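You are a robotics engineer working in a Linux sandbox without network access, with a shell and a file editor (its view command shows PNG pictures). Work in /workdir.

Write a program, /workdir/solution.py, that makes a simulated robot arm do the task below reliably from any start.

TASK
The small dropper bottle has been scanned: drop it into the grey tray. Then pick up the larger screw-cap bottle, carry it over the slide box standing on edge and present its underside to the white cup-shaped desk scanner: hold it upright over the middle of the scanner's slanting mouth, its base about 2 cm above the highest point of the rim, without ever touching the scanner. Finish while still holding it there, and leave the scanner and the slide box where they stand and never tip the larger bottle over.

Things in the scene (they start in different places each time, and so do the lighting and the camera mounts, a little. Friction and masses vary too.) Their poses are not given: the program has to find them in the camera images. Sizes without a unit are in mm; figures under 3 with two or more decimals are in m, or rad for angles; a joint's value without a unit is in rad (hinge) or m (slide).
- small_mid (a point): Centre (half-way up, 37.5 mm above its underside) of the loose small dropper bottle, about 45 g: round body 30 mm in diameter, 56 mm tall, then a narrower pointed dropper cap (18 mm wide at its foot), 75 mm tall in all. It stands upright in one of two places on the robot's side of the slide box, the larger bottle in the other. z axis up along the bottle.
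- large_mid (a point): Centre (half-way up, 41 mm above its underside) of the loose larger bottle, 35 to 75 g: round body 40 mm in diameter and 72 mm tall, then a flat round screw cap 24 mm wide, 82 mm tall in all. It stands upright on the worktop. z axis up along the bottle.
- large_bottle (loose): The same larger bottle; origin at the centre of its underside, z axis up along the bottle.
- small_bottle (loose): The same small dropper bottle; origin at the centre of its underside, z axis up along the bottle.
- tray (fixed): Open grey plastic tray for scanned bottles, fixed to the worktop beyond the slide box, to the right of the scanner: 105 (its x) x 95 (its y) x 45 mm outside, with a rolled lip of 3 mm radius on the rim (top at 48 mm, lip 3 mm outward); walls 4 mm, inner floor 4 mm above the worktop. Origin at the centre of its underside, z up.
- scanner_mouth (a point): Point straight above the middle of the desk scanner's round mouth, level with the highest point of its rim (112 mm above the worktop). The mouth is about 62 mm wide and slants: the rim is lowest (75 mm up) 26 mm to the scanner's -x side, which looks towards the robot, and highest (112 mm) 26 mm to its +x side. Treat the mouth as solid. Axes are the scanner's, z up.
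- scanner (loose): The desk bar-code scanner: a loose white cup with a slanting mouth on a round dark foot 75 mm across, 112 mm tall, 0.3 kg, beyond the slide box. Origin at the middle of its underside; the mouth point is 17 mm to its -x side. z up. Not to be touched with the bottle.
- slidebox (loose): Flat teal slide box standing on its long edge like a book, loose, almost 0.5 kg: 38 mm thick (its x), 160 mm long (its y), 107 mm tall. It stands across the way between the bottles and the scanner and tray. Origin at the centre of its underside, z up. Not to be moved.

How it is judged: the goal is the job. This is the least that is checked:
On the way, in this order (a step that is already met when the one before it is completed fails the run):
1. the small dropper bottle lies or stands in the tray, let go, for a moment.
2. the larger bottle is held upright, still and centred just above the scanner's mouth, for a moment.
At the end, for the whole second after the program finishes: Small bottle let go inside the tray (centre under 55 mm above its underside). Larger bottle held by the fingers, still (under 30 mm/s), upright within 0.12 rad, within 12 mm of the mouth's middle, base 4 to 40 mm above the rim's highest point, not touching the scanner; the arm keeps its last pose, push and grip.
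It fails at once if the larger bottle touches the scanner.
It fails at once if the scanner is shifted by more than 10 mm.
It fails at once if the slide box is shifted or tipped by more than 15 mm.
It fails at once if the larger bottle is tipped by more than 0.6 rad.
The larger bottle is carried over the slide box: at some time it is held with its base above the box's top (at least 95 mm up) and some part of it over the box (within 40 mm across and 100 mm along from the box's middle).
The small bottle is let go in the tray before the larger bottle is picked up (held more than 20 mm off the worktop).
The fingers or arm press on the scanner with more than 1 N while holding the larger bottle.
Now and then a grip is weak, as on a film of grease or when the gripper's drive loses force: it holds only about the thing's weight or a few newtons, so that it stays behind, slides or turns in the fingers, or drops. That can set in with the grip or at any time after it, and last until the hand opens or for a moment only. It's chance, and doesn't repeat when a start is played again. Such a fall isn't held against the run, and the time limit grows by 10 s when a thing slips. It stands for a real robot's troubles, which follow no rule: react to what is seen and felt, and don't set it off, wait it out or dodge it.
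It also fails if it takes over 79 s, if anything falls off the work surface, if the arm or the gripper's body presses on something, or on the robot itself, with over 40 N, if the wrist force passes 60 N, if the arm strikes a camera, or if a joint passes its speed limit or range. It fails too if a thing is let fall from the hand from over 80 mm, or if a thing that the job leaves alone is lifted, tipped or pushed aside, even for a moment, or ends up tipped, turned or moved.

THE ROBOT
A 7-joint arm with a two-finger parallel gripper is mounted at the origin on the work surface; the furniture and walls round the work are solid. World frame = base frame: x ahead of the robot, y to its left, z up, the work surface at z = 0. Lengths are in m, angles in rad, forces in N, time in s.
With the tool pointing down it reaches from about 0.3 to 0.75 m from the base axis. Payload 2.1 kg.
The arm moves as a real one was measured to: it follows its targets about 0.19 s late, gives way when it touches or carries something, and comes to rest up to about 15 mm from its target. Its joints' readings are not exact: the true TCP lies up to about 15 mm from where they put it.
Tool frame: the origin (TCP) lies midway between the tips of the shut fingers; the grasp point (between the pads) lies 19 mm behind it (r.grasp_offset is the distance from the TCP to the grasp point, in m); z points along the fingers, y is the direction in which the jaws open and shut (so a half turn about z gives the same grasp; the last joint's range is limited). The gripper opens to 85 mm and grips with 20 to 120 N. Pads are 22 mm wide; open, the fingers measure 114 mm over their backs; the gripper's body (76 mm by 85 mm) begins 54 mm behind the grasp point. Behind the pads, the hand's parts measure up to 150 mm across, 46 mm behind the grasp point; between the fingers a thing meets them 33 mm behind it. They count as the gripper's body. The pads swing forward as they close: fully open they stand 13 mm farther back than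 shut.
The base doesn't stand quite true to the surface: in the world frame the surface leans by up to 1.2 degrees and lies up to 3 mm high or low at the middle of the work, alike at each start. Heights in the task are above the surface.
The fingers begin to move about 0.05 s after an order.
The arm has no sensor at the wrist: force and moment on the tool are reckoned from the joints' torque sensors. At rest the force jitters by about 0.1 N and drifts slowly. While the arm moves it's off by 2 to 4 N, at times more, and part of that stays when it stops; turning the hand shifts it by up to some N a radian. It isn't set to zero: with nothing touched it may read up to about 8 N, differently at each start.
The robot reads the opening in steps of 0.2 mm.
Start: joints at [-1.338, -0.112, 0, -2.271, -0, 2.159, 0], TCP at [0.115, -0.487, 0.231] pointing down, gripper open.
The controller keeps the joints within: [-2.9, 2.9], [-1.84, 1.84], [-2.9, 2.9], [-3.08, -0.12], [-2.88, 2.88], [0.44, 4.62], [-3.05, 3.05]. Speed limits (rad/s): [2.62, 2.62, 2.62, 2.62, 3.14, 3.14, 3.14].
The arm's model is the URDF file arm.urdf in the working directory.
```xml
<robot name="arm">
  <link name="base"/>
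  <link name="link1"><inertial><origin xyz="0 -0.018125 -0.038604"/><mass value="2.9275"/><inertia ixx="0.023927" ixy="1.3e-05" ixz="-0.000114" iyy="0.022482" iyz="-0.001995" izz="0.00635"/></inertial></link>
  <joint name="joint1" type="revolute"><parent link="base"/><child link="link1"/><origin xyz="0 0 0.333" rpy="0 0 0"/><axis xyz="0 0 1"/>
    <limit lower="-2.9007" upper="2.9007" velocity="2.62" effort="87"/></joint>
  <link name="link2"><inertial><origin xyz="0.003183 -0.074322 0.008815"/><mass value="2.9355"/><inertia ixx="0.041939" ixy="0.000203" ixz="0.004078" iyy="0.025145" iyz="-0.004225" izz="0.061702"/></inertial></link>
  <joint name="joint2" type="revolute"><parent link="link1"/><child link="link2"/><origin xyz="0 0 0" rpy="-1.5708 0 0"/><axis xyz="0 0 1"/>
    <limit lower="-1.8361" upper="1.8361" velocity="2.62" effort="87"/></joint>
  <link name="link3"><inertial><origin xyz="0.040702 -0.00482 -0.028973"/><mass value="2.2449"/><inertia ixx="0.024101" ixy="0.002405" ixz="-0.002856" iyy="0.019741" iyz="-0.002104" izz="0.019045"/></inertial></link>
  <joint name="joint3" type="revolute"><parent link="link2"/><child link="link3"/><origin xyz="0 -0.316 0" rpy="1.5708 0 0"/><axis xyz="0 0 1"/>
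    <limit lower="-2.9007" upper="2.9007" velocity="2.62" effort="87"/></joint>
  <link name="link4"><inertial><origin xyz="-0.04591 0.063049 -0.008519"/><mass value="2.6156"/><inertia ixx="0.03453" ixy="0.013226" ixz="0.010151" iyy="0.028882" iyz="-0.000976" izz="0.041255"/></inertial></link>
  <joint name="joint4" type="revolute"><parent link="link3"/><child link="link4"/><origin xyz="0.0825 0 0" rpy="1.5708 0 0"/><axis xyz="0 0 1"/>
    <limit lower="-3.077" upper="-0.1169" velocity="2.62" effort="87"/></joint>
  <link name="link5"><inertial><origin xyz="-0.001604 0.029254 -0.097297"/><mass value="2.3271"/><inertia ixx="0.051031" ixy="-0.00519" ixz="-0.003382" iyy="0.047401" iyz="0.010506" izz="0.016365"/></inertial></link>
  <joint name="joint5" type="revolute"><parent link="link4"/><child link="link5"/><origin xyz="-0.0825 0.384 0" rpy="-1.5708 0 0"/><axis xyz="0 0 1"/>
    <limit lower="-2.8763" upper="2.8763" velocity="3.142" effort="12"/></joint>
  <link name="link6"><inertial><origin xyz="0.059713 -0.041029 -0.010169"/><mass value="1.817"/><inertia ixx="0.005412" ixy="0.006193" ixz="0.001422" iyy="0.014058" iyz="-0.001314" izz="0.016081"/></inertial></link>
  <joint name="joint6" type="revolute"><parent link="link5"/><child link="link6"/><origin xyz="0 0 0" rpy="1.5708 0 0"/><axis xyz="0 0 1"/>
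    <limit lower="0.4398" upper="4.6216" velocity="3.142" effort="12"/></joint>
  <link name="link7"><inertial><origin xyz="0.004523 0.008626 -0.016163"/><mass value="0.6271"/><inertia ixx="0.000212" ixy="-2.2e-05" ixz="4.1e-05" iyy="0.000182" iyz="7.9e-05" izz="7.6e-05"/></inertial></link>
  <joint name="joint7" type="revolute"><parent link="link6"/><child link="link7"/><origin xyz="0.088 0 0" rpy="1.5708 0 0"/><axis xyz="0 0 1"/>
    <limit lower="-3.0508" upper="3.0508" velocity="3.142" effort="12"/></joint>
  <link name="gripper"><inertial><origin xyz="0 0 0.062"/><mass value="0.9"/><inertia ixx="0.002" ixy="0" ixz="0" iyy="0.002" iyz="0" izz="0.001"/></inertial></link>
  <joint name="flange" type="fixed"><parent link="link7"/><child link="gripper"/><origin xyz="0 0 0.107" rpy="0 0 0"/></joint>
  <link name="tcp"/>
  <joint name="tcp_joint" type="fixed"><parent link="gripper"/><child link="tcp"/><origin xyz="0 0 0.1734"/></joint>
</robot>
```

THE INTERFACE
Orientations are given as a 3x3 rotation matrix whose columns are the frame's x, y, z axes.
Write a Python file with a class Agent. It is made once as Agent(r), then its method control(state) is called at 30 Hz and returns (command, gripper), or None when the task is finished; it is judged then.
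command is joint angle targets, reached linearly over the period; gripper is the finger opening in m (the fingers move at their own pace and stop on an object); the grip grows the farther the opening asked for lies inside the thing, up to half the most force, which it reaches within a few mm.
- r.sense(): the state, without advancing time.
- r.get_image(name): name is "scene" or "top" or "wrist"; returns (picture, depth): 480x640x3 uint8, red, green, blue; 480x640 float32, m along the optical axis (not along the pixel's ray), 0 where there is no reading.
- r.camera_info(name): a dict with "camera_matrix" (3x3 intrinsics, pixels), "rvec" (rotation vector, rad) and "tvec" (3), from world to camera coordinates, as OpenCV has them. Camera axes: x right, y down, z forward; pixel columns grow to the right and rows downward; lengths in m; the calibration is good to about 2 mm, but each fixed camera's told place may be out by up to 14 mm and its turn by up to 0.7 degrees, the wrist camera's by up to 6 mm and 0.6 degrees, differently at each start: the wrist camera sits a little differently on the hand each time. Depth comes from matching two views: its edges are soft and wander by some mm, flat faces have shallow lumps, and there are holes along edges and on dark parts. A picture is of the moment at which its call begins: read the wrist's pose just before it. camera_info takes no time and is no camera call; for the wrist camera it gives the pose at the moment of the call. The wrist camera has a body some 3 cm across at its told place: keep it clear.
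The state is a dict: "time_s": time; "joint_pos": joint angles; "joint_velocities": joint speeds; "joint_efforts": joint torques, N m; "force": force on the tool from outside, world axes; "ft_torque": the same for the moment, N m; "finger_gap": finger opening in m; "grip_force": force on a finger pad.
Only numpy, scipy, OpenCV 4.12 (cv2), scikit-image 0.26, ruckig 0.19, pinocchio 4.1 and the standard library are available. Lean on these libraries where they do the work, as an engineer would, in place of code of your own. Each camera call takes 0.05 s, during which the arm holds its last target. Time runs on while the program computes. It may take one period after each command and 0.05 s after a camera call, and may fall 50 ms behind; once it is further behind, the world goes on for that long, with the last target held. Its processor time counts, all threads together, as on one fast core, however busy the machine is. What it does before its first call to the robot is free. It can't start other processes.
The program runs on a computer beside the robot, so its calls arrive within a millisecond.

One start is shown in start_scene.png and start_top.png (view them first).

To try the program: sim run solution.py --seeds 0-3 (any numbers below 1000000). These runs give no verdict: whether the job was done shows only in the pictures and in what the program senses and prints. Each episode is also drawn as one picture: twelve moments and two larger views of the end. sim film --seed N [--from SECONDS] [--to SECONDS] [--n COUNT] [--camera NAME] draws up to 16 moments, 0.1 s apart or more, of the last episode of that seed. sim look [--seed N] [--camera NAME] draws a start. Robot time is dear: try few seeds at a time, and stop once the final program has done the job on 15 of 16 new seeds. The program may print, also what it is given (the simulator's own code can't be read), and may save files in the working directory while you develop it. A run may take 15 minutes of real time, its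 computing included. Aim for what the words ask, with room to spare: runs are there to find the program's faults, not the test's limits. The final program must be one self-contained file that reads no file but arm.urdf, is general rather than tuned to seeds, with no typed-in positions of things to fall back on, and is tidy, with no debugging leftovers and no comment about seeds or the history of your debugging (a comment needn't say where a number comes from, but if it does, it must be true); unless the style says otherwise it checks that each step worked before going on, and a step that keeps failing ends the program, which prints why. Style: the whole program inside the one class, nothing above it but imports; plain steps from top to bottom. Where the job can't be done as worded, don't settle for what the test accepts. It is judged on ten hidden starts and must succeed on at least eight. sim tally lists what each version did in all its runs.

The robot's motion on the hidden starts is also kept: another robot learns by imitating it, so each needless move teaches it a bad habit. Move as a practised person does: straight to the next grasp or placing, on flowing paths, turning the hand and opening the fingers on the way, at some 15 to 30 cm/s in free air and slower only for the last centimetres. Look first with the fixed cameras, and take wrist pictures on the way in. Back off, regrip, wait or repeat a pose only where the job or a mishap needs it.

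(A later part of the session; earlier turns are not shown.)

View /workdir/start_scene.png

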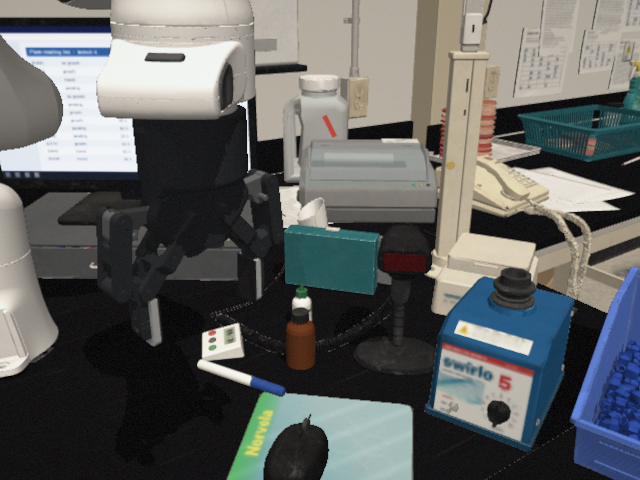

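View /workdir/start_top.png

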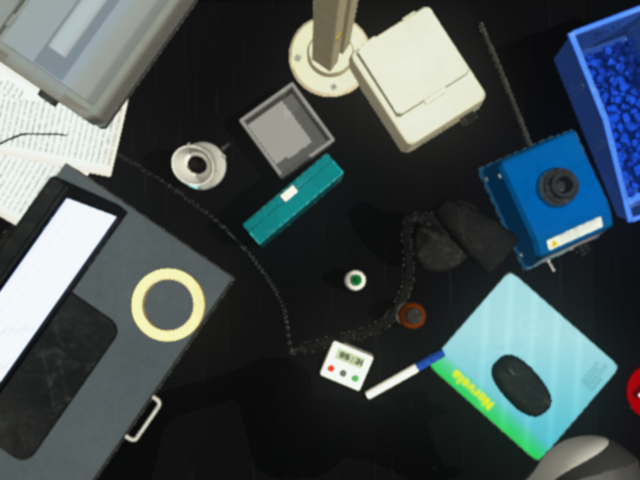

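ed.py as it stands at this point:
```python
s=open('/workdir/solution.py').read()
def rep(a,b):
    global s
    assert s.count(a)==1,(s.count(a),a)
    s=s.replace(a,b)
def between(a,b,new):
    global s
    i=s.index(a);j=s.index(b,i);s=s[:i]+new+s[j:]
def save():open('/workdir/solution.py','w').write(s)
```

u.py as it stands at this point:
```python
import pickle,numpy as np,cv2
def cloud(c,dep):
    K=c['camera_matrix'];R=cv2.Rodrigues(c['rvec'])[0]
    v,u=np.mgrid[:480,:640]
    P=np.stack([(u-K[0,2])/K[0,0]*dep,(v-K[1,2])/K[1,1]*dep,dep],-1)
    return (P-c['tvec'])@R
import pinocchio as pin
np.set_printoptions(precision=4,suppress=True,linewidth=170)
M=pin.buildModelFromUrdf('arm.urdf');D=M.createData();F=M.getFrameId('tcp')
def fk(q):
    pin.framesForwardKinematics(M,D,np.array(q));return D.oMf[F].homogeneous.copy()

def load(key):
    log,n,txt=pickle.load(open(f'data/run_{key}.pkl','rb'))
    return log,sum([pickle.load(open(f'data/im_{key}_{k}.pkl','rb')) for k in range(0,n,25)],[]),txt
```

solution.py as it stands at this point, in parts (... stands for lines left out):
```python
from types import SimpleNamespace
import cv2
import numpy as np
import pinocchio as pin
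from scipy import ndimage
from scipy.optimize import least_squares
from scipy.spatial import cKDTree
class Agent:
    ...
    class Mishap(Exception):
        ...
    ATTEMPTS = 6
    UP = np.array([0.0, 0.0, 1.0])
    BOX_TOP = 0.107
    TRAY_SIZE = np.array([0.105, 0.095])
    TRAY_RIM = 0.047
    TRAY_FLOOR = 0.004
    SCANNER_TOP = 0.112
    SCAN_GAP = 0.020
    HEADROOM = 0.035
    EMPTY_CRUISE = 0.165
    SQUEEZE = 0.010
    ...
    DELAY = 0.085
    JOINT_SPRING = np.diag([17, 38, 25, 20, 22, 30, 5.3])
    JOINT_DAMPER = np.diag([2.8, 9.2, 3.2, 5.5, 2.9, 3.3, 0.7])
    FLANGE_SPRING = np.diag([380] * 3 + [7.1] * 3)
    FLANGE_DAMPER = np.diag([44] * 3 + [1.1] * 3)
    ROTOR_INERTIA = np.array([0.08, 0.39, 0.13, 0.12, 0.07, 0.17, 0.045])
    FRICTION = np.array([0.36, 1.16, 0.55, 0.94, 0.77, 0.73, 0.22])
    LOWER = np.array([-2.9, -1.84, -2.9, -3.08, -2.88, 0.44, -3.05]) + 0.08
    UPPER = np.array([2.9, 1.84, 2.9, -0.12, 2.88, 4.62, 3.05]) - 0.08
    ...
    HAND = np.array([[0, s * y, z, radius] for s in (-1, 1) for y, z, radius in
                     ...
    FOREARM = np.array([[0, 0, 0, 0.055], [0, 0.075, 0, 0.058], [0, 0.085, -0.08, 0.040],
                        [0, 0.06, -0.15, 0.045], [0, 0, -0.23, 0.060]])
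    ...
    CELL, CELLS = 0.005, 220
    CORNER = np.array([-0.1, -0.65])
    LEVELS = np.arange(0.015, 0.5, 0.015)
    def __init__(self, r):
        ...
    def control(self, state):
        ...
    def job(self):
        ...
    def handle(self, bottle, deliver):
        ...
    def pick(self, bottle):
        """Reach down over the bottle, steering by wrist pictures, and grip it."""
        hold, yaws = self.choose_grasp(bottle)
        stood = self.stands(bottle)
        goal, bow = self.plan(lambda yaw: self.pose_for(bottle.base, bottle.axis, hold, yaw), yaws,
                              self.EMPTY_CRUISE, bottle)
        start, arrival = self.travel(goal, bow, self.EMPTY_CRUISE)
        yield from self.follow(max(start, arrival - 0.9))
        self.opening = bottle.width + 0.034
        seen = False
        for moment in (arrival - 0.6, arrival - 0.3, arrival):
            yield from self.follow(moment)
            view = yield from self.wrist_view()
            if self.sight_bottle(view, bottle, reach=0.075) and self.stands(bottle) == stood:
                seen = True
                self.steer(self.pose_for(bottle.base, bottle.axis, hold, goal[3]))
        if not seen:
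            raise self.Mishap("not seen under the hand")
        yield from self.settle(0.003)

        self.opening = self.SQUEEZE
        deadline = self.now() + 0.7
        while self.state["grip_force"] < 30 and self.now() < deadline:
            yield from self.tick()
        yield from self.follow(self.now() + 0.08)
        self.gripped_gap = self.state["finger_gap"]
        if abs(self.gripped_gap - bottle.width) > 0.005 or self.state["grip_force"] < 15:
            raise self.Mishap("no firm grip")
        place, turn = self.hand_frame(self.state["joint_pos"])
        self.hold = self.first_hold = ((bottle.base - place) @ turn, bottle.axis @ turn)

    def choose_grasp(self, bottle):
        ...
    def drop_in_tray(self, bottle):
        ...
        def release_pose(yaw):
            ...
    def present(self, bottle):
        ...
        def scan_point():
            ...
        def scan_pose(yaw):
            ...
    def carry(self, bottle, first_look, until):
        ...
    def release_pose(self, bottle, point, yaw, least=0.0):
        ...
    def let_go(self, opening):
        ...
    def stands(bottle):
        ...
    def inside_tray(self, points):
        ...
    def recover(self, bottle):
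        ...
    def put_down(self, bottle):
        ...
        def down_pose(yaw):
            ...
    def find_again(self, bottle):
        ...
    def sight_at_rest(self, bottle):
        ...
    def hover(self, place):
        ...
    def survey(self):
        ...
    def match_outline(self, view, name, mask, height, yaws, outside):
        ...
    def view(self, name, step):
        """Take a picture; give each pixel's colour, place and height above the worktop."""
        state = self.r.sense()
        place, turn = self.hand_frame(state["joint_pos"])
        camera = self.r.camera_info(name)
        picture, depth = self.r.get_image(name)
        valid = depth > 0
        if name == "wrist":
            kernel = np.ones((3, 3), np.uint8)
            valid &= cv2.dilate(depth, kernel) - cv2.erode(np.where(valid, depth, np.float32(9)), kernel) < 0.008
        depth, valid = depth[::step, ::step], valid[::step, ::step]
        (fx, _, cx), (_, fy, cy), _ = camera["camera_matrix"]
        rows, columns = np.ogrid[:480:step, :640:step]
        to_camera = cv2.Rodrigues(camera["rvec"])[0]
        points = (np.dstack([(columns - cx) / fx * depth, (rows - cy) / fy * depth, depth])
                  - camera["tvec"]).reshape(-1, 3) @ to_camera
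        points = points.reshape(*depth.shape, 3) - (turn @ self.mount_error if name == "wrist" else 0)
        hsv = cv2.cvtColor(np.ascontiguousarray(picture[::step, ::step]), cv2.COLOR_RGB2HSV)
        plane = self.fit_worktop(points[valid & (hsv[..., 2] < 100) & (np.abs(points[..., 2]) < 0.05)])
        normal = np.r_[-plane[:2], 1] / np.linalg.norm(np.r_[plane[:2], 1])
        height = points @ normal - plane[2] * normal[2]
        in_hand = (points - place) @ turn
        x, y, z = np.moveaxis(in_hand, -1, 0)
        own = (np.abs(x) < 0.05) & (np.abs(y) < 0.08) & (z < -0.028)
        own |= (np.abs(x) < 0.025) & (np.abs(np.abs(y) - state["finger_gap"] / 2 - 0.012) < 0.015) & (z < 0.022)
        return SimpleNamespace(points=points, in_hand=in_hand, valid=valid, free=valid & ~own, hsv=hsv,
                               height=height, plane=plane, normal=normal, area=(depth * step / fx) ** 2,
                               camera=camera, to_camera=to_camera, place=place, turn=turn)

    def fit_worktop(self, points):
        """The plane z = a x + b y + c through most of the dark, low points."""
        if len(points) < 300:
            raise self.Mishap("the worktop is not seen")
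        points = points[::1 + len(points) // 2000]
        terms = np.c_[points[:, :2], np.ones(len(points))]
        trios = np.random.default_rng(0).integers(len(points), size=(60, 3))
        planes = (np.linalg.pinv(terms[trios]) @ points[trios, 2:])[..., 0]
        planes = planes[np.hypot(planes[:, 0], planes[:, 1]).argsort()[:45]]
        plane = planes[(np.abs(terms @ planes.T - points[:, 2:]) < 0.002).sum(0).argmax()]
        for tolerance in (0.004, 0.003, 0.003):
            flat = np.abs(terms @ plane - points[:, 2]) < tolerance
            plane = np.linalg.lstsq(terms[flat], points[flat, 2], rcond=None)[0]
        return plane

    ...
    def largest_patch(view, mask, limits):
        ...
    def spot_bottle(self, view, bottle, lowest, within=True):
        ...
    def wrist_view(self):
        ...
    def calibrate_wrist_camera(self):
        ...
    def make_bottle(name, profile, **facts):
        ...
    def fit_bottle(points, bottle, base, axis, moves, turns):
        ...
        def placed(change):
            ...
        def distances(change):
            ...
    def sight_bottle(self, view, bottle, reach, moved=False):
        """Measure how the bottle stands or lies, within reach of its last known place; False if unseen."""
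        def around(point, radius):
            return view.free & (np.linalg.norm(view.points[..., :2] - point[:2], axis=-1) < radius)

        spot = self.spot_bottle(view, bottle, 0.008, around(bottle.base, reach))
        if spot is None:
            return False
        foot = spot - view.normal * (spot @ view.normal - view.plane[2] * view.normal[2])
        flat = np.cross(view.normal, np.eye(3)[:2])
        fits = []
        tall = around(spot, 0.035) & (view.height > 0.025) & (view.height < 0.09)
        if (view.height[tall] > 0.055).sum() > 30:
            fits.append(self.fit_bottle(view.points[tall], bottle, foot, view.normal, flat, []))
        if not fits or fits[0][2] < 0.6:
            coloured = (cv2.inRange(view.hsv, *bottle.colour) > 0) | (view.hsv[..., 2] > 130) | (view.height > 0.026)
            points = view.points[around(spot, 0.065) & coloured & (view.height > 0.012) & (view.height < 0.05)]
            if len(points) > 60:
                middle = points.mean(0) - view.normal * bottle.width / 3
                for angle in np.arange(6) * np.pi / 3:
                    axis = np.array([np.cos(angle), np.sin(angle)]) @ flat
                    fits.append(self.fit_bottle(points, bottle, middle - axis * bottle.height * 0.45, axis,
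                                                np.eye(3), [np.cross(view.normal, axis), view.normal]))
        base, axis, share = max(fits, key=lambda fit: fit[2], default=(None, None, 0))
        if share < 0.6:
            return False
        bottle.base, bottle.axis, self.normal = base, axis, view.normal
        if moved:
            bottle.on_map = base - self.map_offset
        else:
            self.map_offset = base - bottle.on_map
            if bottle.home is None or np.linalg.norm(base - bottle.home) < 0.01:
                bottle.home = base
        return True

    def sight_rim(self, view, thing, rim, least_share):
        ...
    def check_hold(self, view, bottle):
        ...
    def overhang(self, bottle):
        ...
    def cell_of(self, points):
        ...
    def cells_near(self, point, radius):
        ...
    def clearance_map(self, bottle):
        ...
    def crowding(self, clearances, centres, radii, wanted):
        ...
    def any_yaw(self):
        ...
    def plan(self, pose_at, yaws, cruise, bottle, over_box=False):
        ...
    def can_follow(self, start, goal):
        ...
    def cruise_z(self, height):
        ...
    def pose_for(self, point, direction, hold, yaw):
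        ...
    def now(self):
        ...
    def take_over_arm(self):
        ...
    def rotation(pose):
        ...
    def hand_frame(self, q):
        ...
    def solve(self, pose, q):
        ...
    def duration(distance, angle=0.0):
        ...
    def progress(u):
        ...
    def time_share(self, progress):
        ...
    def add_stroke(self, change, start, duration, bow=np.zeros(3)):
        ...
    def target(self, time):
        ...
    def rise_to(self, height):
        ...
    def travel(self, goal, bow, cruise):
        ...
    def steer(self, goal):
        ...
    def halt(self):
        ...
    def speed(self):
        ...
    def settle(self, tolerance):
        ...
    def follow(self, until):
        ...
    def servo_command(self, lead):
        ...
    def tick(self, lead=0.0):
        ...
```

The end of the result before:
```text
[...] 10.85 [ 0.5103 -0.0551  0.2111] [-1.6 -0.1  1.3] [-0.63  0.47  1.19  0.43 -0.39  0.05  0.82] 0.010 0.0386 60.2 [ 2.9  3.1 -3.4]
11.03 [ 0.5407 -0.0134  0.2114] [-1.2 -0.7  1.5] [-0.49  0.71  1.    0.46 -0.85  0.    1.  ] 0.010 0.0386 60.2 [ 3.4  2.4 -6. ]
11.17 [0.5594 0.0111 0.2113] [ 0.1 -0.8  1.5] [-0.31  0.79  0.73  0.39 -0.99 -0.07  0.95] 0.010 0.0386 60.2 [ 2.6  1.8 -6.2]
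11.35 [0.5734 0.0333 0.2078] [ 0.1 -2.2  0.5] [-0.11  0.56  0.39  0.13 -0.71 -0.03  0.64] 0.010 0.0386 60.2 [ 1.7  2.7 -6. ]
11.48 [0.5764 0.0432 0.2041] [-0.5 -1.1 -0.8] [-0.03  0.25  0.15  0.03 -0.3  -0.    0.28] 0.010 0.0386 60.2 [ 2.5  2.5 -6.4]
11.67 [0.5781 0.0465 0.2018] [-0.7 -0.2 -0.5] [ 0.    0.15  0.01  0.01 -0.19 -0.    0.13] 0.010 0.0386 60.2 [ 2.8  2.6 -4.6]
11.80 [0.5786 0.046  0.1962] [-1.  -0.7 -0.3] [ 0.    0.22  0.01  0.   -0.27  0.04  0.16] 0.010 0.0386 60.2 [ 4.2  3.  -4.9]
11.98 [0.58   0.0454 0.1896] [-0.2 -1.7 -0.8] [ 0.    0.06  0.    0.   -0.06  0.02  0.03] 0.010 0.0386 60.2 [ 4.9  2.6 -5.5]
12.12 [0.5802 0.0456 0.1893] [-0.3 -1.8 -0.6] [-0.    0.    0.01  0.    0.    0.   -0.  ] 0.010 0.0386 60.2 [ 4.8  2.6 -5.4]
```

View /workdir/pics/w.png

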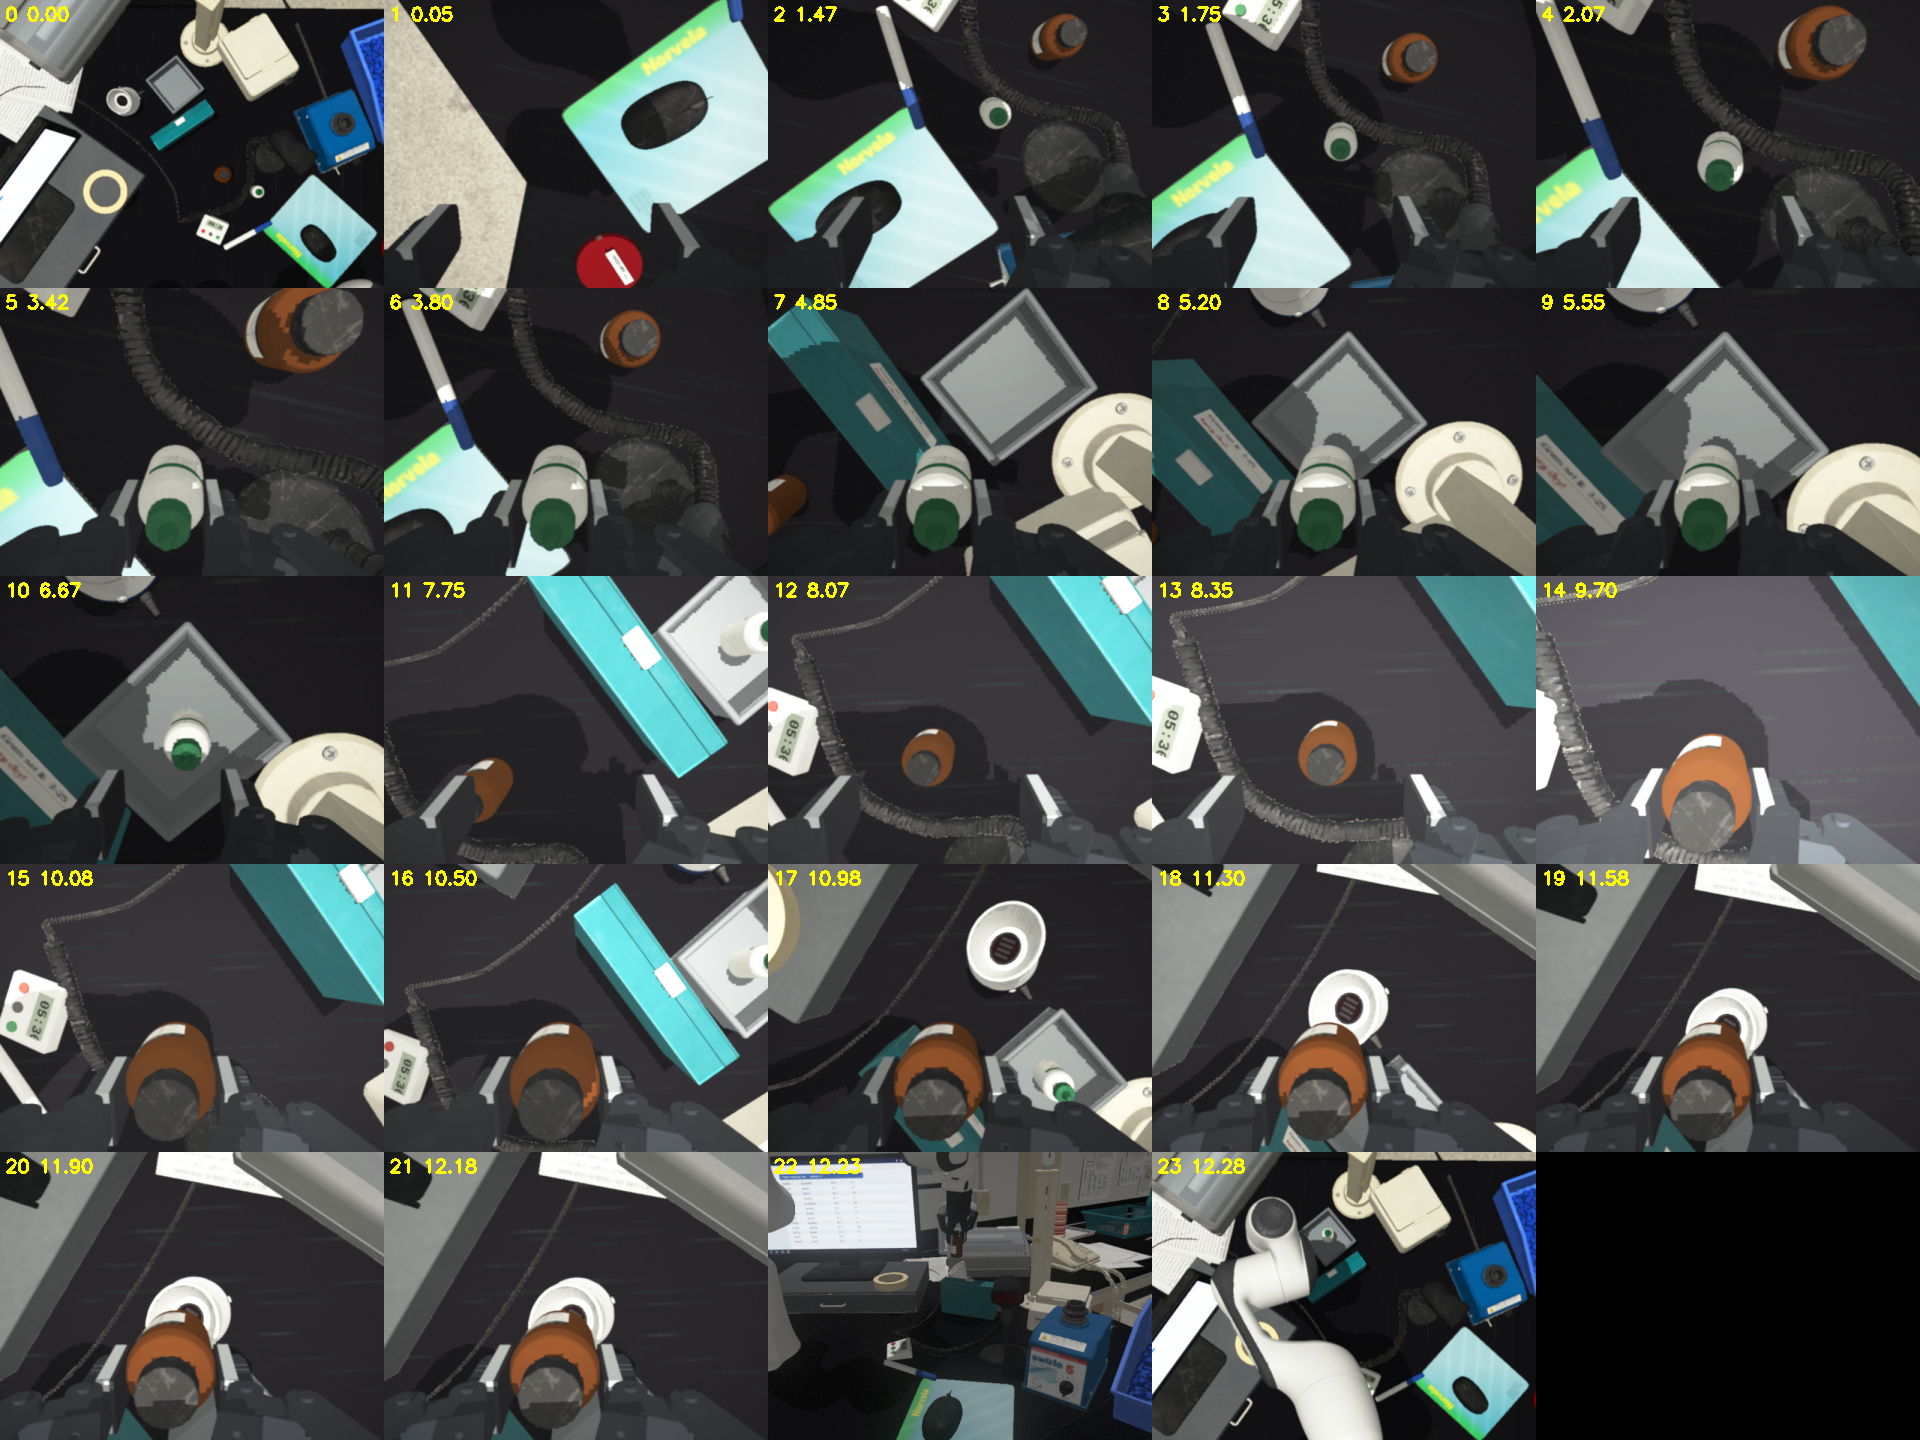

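```bash
cd /workdir; cat > e4.py <<'E'
from ed import rep,between,save
rep("""        plane = self.fit_worktop(points[valid & (hsv[..., 2] < 100) & (np.abs(points[..., 2]) < 0.05)])
""","""        low = valid & (np.abs(points[..., 2]) < 0.05)
        if low.sum() < 1000:
            raise self.Mishap("the worktop is not seen")
        dark = hsv[..., 2] < 1.5 * np.percentile(hsv[low][::7, 2], 25) + 25
        plane = self.fit_worktop(points[low & dark])
""")
rep("""        if len(points) < 300:
            raise self.Mishap("the worktop is not seen")
""","")
rep("free=valid & ~own, hsv=hsv,","free=valid & ~own, hsv=hsv, dark=dark,")
rep("| (view.hsv[..., 2] > 130) |","| ~view.dark |")
save()
E
python e4.py; cat solution.py wrap.py > dev.py; sim run dev.py --seeds 1-6
```

View /workdir/pics/film_9_0.png

```text
seed 1: ran (13.42 s, 0.05 s of it while the program computed)
  peaks (forces smoothed over 0.04 s; joint_speed as a share of its limit): {'wrist_N': 8.33, 'joint_speed': 0.48}
  printed:
    key 066c65eb end 12.0 mount [ 2.6846  4.2813 -2.5506] ('base off mouth', array([-0.9371, -0.7768, 20.0089]), 'tilt', 0.005, 'q', array([-0.8 ,  0.24,  0.8 , -2.1 , -0.09,  2.33,  1.9 ]))
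seed 2: ran (13.84 s, 0.06 s of it while the program computed)
  peaks (forces smoothed over 0.04 s; joint_speed as a share of its limit): {'wrist_N': 6.26, 'joint_speed': 0.54}
  printed:
    key 063461e9 end 12.4 mount [ 5.0557 -0.3612  0.0339] ('base off mouth', array([-1.5873, -1.8977, 19.5843]), 'tilt', 0.006, 'q', array([-1.09,  0.47,  1.2 , -2.05, -0.4 ,  2.16,  1.38]))
seed 3: ran (14.8 s)
  peaks (forces smoothed over 0.04 s; joint_speed as a share of its limit): {'wrist_N': 7.06, 'joint_speed': 0.4}
  printed:
    key 0753d103 end 13.3 mount [-0.2168  0.0179 -4.1653] ('base off mouth', array([-0.5969, -1.3863, 20.1191]), 'tilt', 0.004, 'q', array([-1.09,  0.54,  1.2 , -1.98, -0.47,  2.15,  1.66]))
seed 4: ran (13.55 s, 0.05 s of it while the program computed)
  peaks (forces smoothed over 0.04 s; joint_speed as a share of its limit): {'wrist_N': 8.17, 'joint_speed': 0.5}
  printed:
    key 0682c6ce end 12.1 mount [-0.8623  0.1362  3.2709] ('base off mouth', array([-1.0783, -1.8833, 20.2603]), 'tilt', 0.008, 'q', array([-1.09,  0.45,  1.2 , -2.07, -0.4 ,  2.25,  1.91]))
seed 5: ran (14.8 s)
  peaks (forces smoothed over 0.04 s; joint_speed as a share of its limit): {'wrist_N': 7.6, 'joint_speed': 0.5}
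  printed:
    key 06b67c69 end 13.3 mount [-4.1085 -1.2905  0.6037] ('base off mouth', array([-0.2682, -0.2152, 20.1076]), 'tilt', 0.005, 'q', array([-1.12,  0.4 ,  1.2 , -2.08, -0.31,  2.17,  1.31]))
seed 6: ran (13.47 s, 0.07 s of it while the program computed)
  peaks (forces smoothed over 0.04 s; joint_speed as a share of its limit): {'wrist_N': 8.04, 'joint_speed': 0.66}
  printed:
    key 08cacefa end 12.0 mount [ 0.4418 -1.6742 -6.3453] ('base off mouth', array([ 0.2677, -0.0404, 19.7755]), 'tilt', 0.006, 'q', array([-0.04,  0.18, -0.  , -2.07,  0.15,  2.27,  1.46]))
seed 1 drawn, picture: /workdir/pics/film_15_1.png
seed 2 drawn, picture: /workdir/pics/film_15_2.png
seed 3 drawn, picture: /workdir/pics/film_15_3.png
seed 4 drawn, picture: /workdir/pics/film_15_4.png
seed 5 drawn, picture: /workdir/pics/film_15_5.png
seed 6 drawn, picture: /workdir/pics/film_15_6.png
6 run
```

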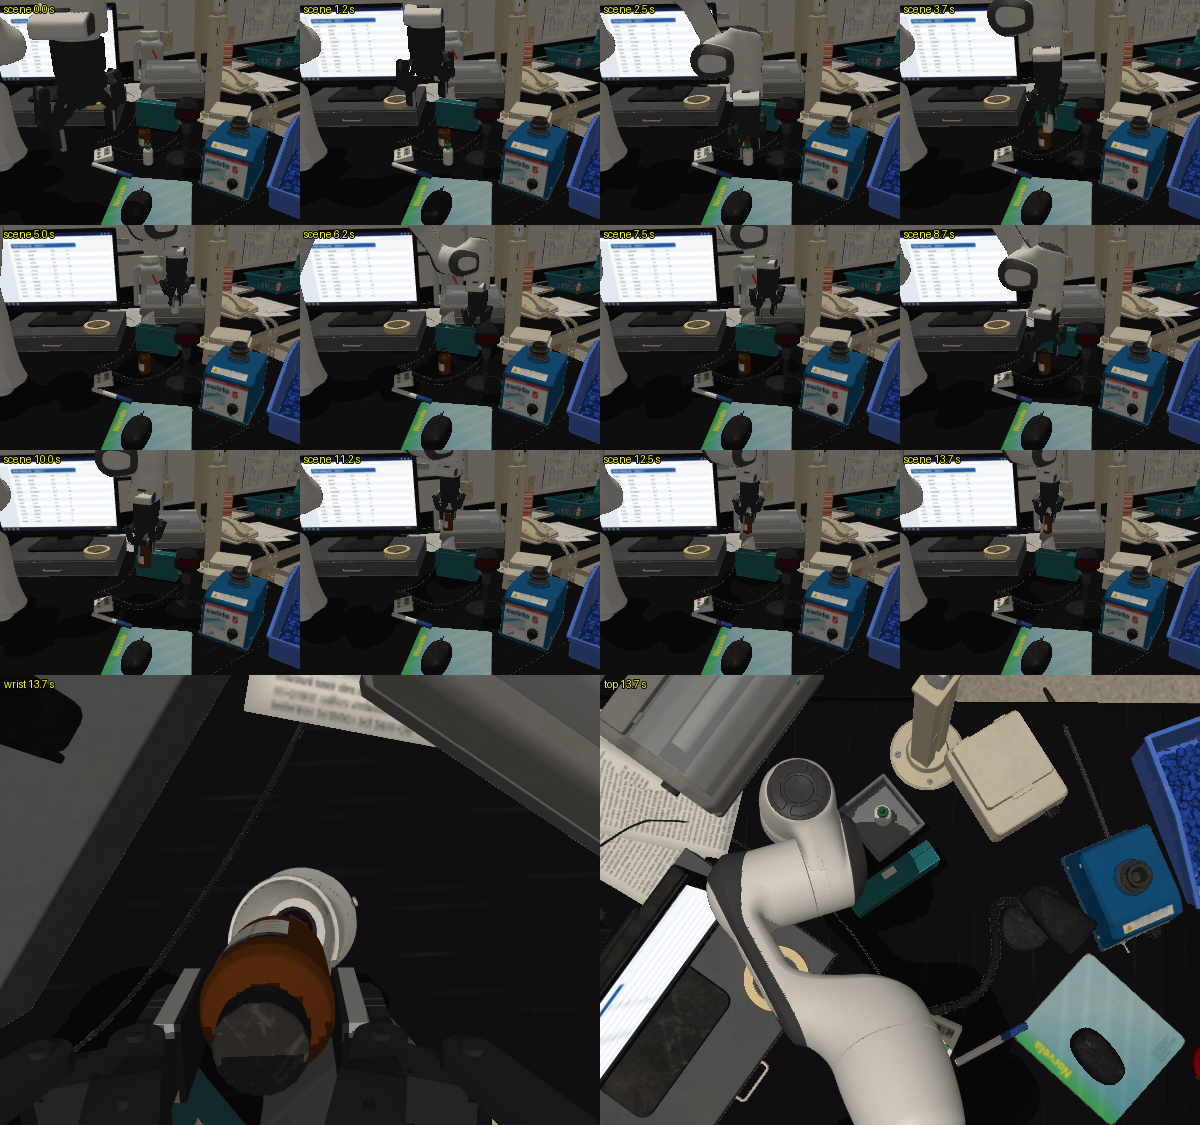

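```bash
cd /workdir; cat > sm.py <<'E'
from u import *
import sys
o=[]
for key in sys.argv[1:]:
    log,ims,txt=load(key);T=np.array([l[0]['time_s'] for l in log]);G=np.array([l[3][:3] for l in log]);Fo=np.array([l[0]['force'] for l in log]);V=np.array([l[0]['joint_velocities'] for l in log])
    P=np.array([(X:=fk(l[0]['joint_pos']))[:3,3]-.0187*X[:3,2] for l in log]);E=np.linalg.norm(P-np.array([np.interp(T-.085,T,g) for g in G.T]).T,axis=1)
    dF=np.linalg.norm(Fo-Fo[0],axis=1);cl=np.array([l[2]<.011 and l[0]['grip_force']<58 for l in log]);cl=np.convolve(cl,np.ones(7),'same')>0;dF[cl]=0
    sp=np.linalg.norm(np.diff(P,axis=0),axis=1)/np.diff(T)
    print(key,'err %.1f@%.1f'%(E.max()*1000,T[E.argmax()]),'dF %.1f@%.1f end %.1f'%(dF.max(),T[dF.argmax()],dF[-1]),'vmax',abs(V).max(0).round(1),'@%.1f'%T[abs(V).max(1).argmax()],'speed %.2f'%sp.max(),'gapmax %.2f'%np.diff(T).max())
    print('    plans',[(round(t[3][0][3],2),round(t[3][0][7],1),round(np.linalg.norm(t[3][1]),3),t[4]) for t in txt if t[2]=='plan'].__str__().replace('np.float64',''))
    print('    seen',''.join(t[2][0]+('+' if (t[4] if t[2]=='bottle' else t[3]) else '-')+' ' for t in txt if t[2] in('bottle','rim')),'holds',[t[3][0].round(4).tolist() for t in txt if t[2]=='hold' and t[3]][::len(txt)//3])
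    s=ims[-2][3];o.append(np.vstack([cv2.resize(((s[60:260,220:420]/255)**.6*255).astype('u1'),(320,320),interpolation=2),cv2.resize(ims[-3][3],(320,240)),cv2.resize(ims[-1][3][20:340,20:420],(320,256))]))
n=6;o+=[o[0]*0]*(-len(o)%n);cv2.imwrite('pics/s.png',np.vstack([np.hstack(o[i:i+n]) for i in range(0,len(o),n)])[...,::-1])
E
python sm.py 066c65eb 063461e9 0753d103 0682c6ce 06b67c69 08cacefa
```

View /workdir/pics/s.png

```text
066c65eb err 4.4@3.4 dF 5.9@4.0 end 3.1 vmax [0.7 0.8 1.  0.8 0.6 1.  1.5] @1.2 speed 0.32 gapmax 0.08
    plans [((-2.12), (0.0), (0.0), 0.016), ((-1.86), (0.0), (0.0), 0.015), ((-1.86), (0.0), (0.0), 0.02), ((-1.86), (0.8), (0.0), 0.026)]
    seen b+ b+ b+ r+ r+ r+ b+ b+ b+ r+ r+ r+ r+ r+  holds [[-0.0034, 0.0002, 0.0497], [0.0064, 0.0002, 0.0583]]
063461e9 err 4.7@3.5 dF 4.5@9.9 end 2.0 vmax [0.8 0.9 1.4 0.7 1.  1.  1.5] @7.6 speed 0.32 gapmax 0.08
    plans [((-1.6), (0.0), (0.0), 0.02), ((-1.86), (0.0), (0.0), 0.018), ((-1.08), (0.0), (0.0), 0.02), ((-1.08), (1.2), (0.0), 0.029)]
    seen b+ b+ b+ r+ r+ r+ b+ b+ b+ r+ r+ r+ r+ r+ r+  holds [[-0.0036, 0.0, 0.0488], [0.0058, -0.0002, 0.0573]]
0753d103 err 4.3@10.1 dF 6.0@3.7 end 2.7 vmax [0.8 0.8 1.1 0.9 1.  1.  1.2] @7.8 speed 0.35 gapmax 0.08
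    plans [((-1.34), (0.0), (0.0), 0.016), ((-1.86), (0.0), (0.0), 0.015), ((-1.34), (0.0), (0.017), 0.024), ((-1.34), (1.2), (0.0), 0.024)]
    seen b+ b+ b+ r+ r+ r+ b+ b+ b+ r+ r+ r+ r+ r+ r+  holds [[-0.0034, 0.0002, 0.0498], [0.0056, 0.0001, 0.0589]]
0682c6ce err 4.5@3.3 dF 5.9@7.3 end 3.3 vmax [0.7 0.9 1.3 0.8 1.1 1.  1.2] @10.5 speed 0.32 gapmax 0.08
    plans [((-1.86), (0.0), (0.0), 0.016), ((-1.86), (0.0), (0.0), 0.016), ((-1.86), (0.0), (0.0), 0.016), ((-1.6), (1.2), (0.0), 0.047)]
    seen b+ b+ b+ r+ r+ r+ b+ b+ b+ r+ r+ r+ r+ r+  holds [[-0.0026, 0.0003, 0.0495], [0.0065, 0.0, 0.0579]]
06b67c69 err 4.4@10.2 dF 5.8@9.8 end 2.7 vmax [0.8 0.7 1.1 0.9 0.9 1.  1.6] @4.7 speed 0.35 gapmax 0.08
    plans [((-0.81), (0.0), (0.0), 0.02), ((-1.86), (0.0), (0.0), 0.017), ((-1.34), (0.0), (0.017), 0.02), ((-1.08), (1.2), (0.0), 0.032)]
    seen b+ b+ b+ r+ r+ r+ b+ b+ b+ r+ r+ r+ r+ r+ r+  holds [[-0.0029, -0.0, 0.0502], [0.0061, -0.0001, 0.0592]]
08cacefa err 4.4@3.2 dF 7.2@3.3 end 2.0 vmax [0.7 0.7 0.  0.9 0.3 1.  2.1] @1.1 speed 0.33 gapmax 0.08
    plans [((-2.65), (0.0), (0.0), 0.016), ((-1.86), (0.0), (0.018), 0.013), ((-1.86), (0.0), (0.0), 0.02), ((-1.6), (0.0), (0.0), 0.018)]
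    seen b+ b+ b+ r+ r+ r+ b+ b+ b+ r+ r+ r+ r+ r+  holds [[-0.0021, 0.0003, 0.0499], [0.0067, 0.0002, 0.0584]]
```

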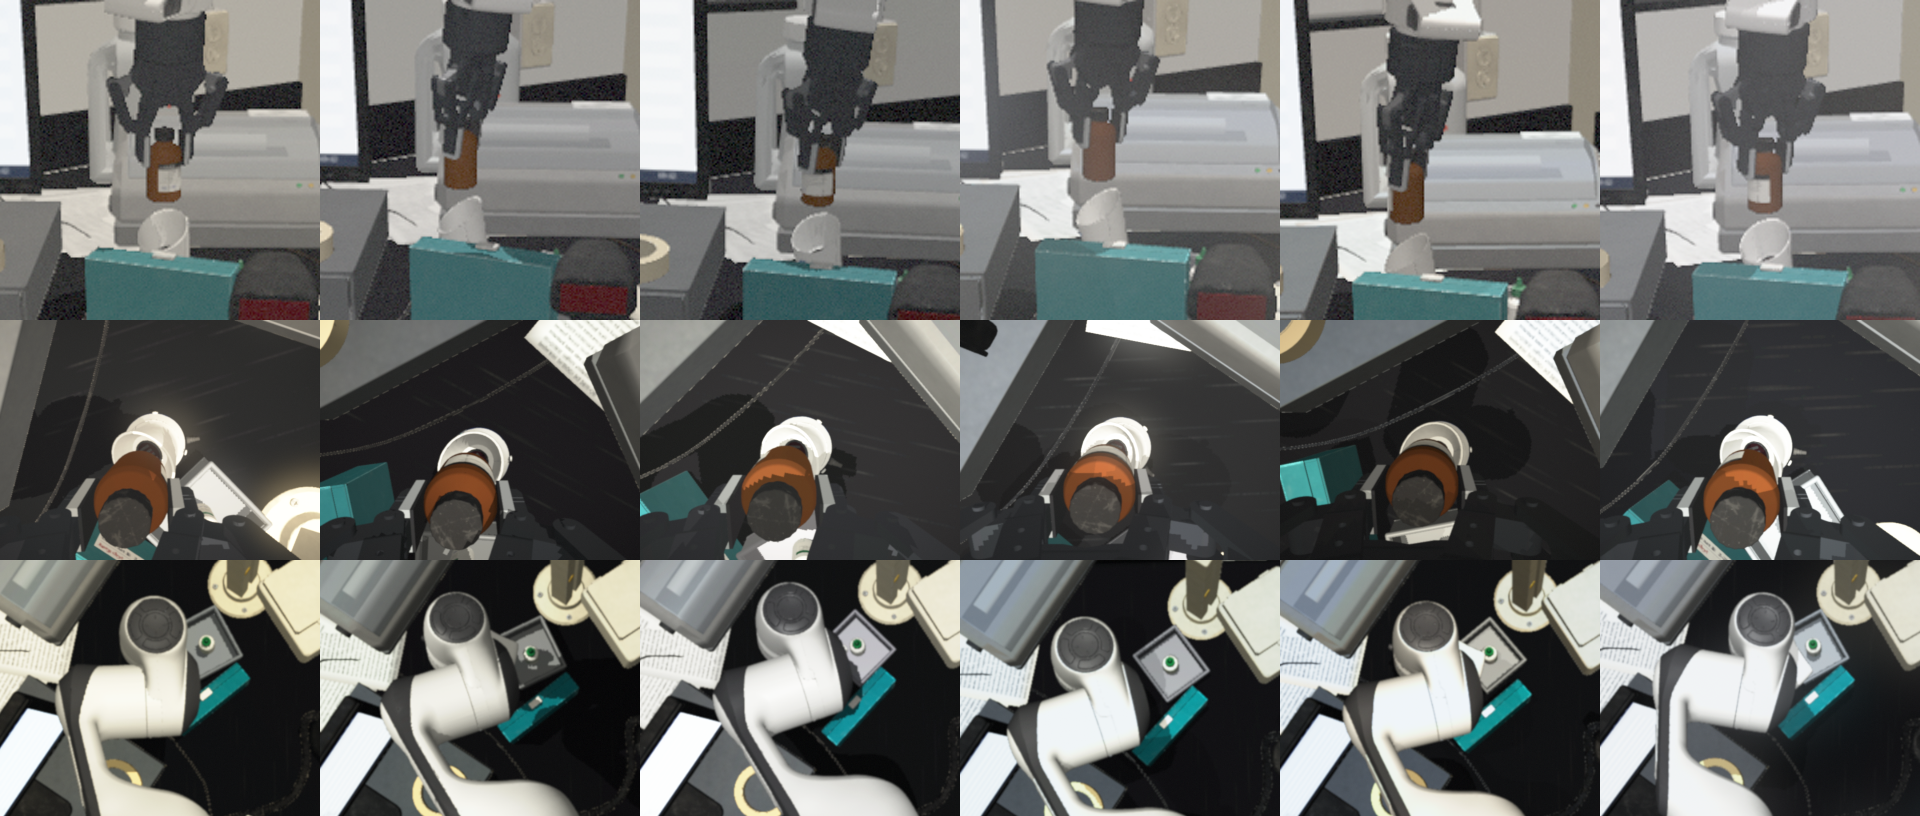

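```bash
cd /workdir; cat > e5.py <<'E'
from ed import rep,between,save
rep("(arrival - 0.6, arrival - 0.3, arrival)","(arrival - 0.55, arrival - 0.2, arrival + 0.2)")
save()
E
python e5.py; cat > fault.py <<'E'
    def fault(s,o):
        key='%08x'%(int(abs(s.r.ims[0][2]['tvec'][0])*1e9)%2**32)
        F=eval(open('/workdir/faults.txt').read()).get(key)
        if not F:return o
        w,t0,dur,op=F
        if not hasattr(s,'tg') and s.hold is not None and abs(s.gripped_gap-w)<.004:s.tg=s.now()
        if hasattr(s,'tg') and t0<=s.now()-s.tg<t0+dur and o[1]<.02:return o[0],op
        return o
E
cat > faults.txt <<'E'
{'066018e8':(.03,0,.7,.0305),'066c65eb':(.03,.6,.3,.04),'063461e9':(.04,.8,.1,.0402),'0753d103':(.04,1.25,.3,.05)}
E
cat solution.py wrap.py fault.py > dev.py; sim run dev.py --seeds 0-3
```

```text
seed 0: ran (16.55 s)
  peaks (forces smoothed over 0.04 s; joint_speed as a share of its limit): {'wrist_N': 7.91, 'joint_speed': 0.48}
  printed:
    3.1 s, dropper bottle: the grip gave way
    key 066018e8 end 15.1 mount [ 3.519  -1.8687 -3.4761] ('base off mouth', array([-0.5164, -1.1617, 20.255 ]), 'tilt', 0.002, 'q', array([-1.09,  0.45,  1.2 , -2.08, -0.39,  2.25,  1.91]))
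seed 1: ran (18.78 s)
  peaks (forces smoothed over 0.04 s; joint_speed as a share of its limit): {'wrist_N': 7.56, 'joint_speed': 0.48}
  printed:
    3.7 s, dropper bottle: the grip gave way
    4.1 s, dropper bottle: lost from the hand
    key 066c65eb end 17.3 mount [ 2.645   4.2902 -2.6101] ('base off mouth', array([-0.8566, -0.1296, 19.8766]), 'tilt', 0.004, 'q', array([-0.8 ,  0.28,  0.8 , -2.05, -0.11,  2.27,  1.62]))
seed 2: ran (14.15 s, 0.05 s of it while the program computed)
  peaks (forces smoothed over 0.04 s; joint_speed as a share of its limit): {'wrist_N': 7.25, 'joint_speed': 0.47}
  printed:
    10.5 s, larger bottle: the grip gave way
    10.8 s, larger bottle: lost from the hand
    11.6 s, larger bottle: out of the arm's reach
    12.0 s, larger bottle: out of the arm's reach
    12.3 s, larger bottle: out of the arm's reach
    12.7 s, larger bottle: out of the arm's reach
    Stopped: the larger bottle was not delivered in 6 attempts
    key 063461e9 end 12.7 mount [ 5.0341 -0.3654 -0.0773] 
seed 3: stopped at 18.08 s: the arm or the gripper's body pressed on something with over 40 N (gripper body on slidebox_shell_c1) (18.08 s, 0.05 s of it while the program computed)
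  peaks (forces smoothed over 0.04 s; joint_speed as a share of its limit): {'wrist_N': 37.1, 'joint_speed': 0.66}
  printed:
    3.8 s, dropper bottle: the grip gave way
    15.0 s, larger bottle: the grip gave way
    15.5 s, larger bottle: lost from the hand
    17.9 s, larger bottle: the hand met something
    18.0 s, larger bottle: the hand met something
    18.0 s, larger bottle: the hand met something
    18.0 s, larger bottle: the hand met something
    Stopped: the larger bottle was not delivered in 6 attempts
seed 0 drawn, picture: /workdir/pics/film_19_0.png
seed 1 drawn, picture: /workdir/pics/film_19_1.png
seed 2 drawn, picture: /workdir/pics/film_19_2.png
seed 3 drawn, picture: /workdir/pics/film_19_3.png
4 run
```

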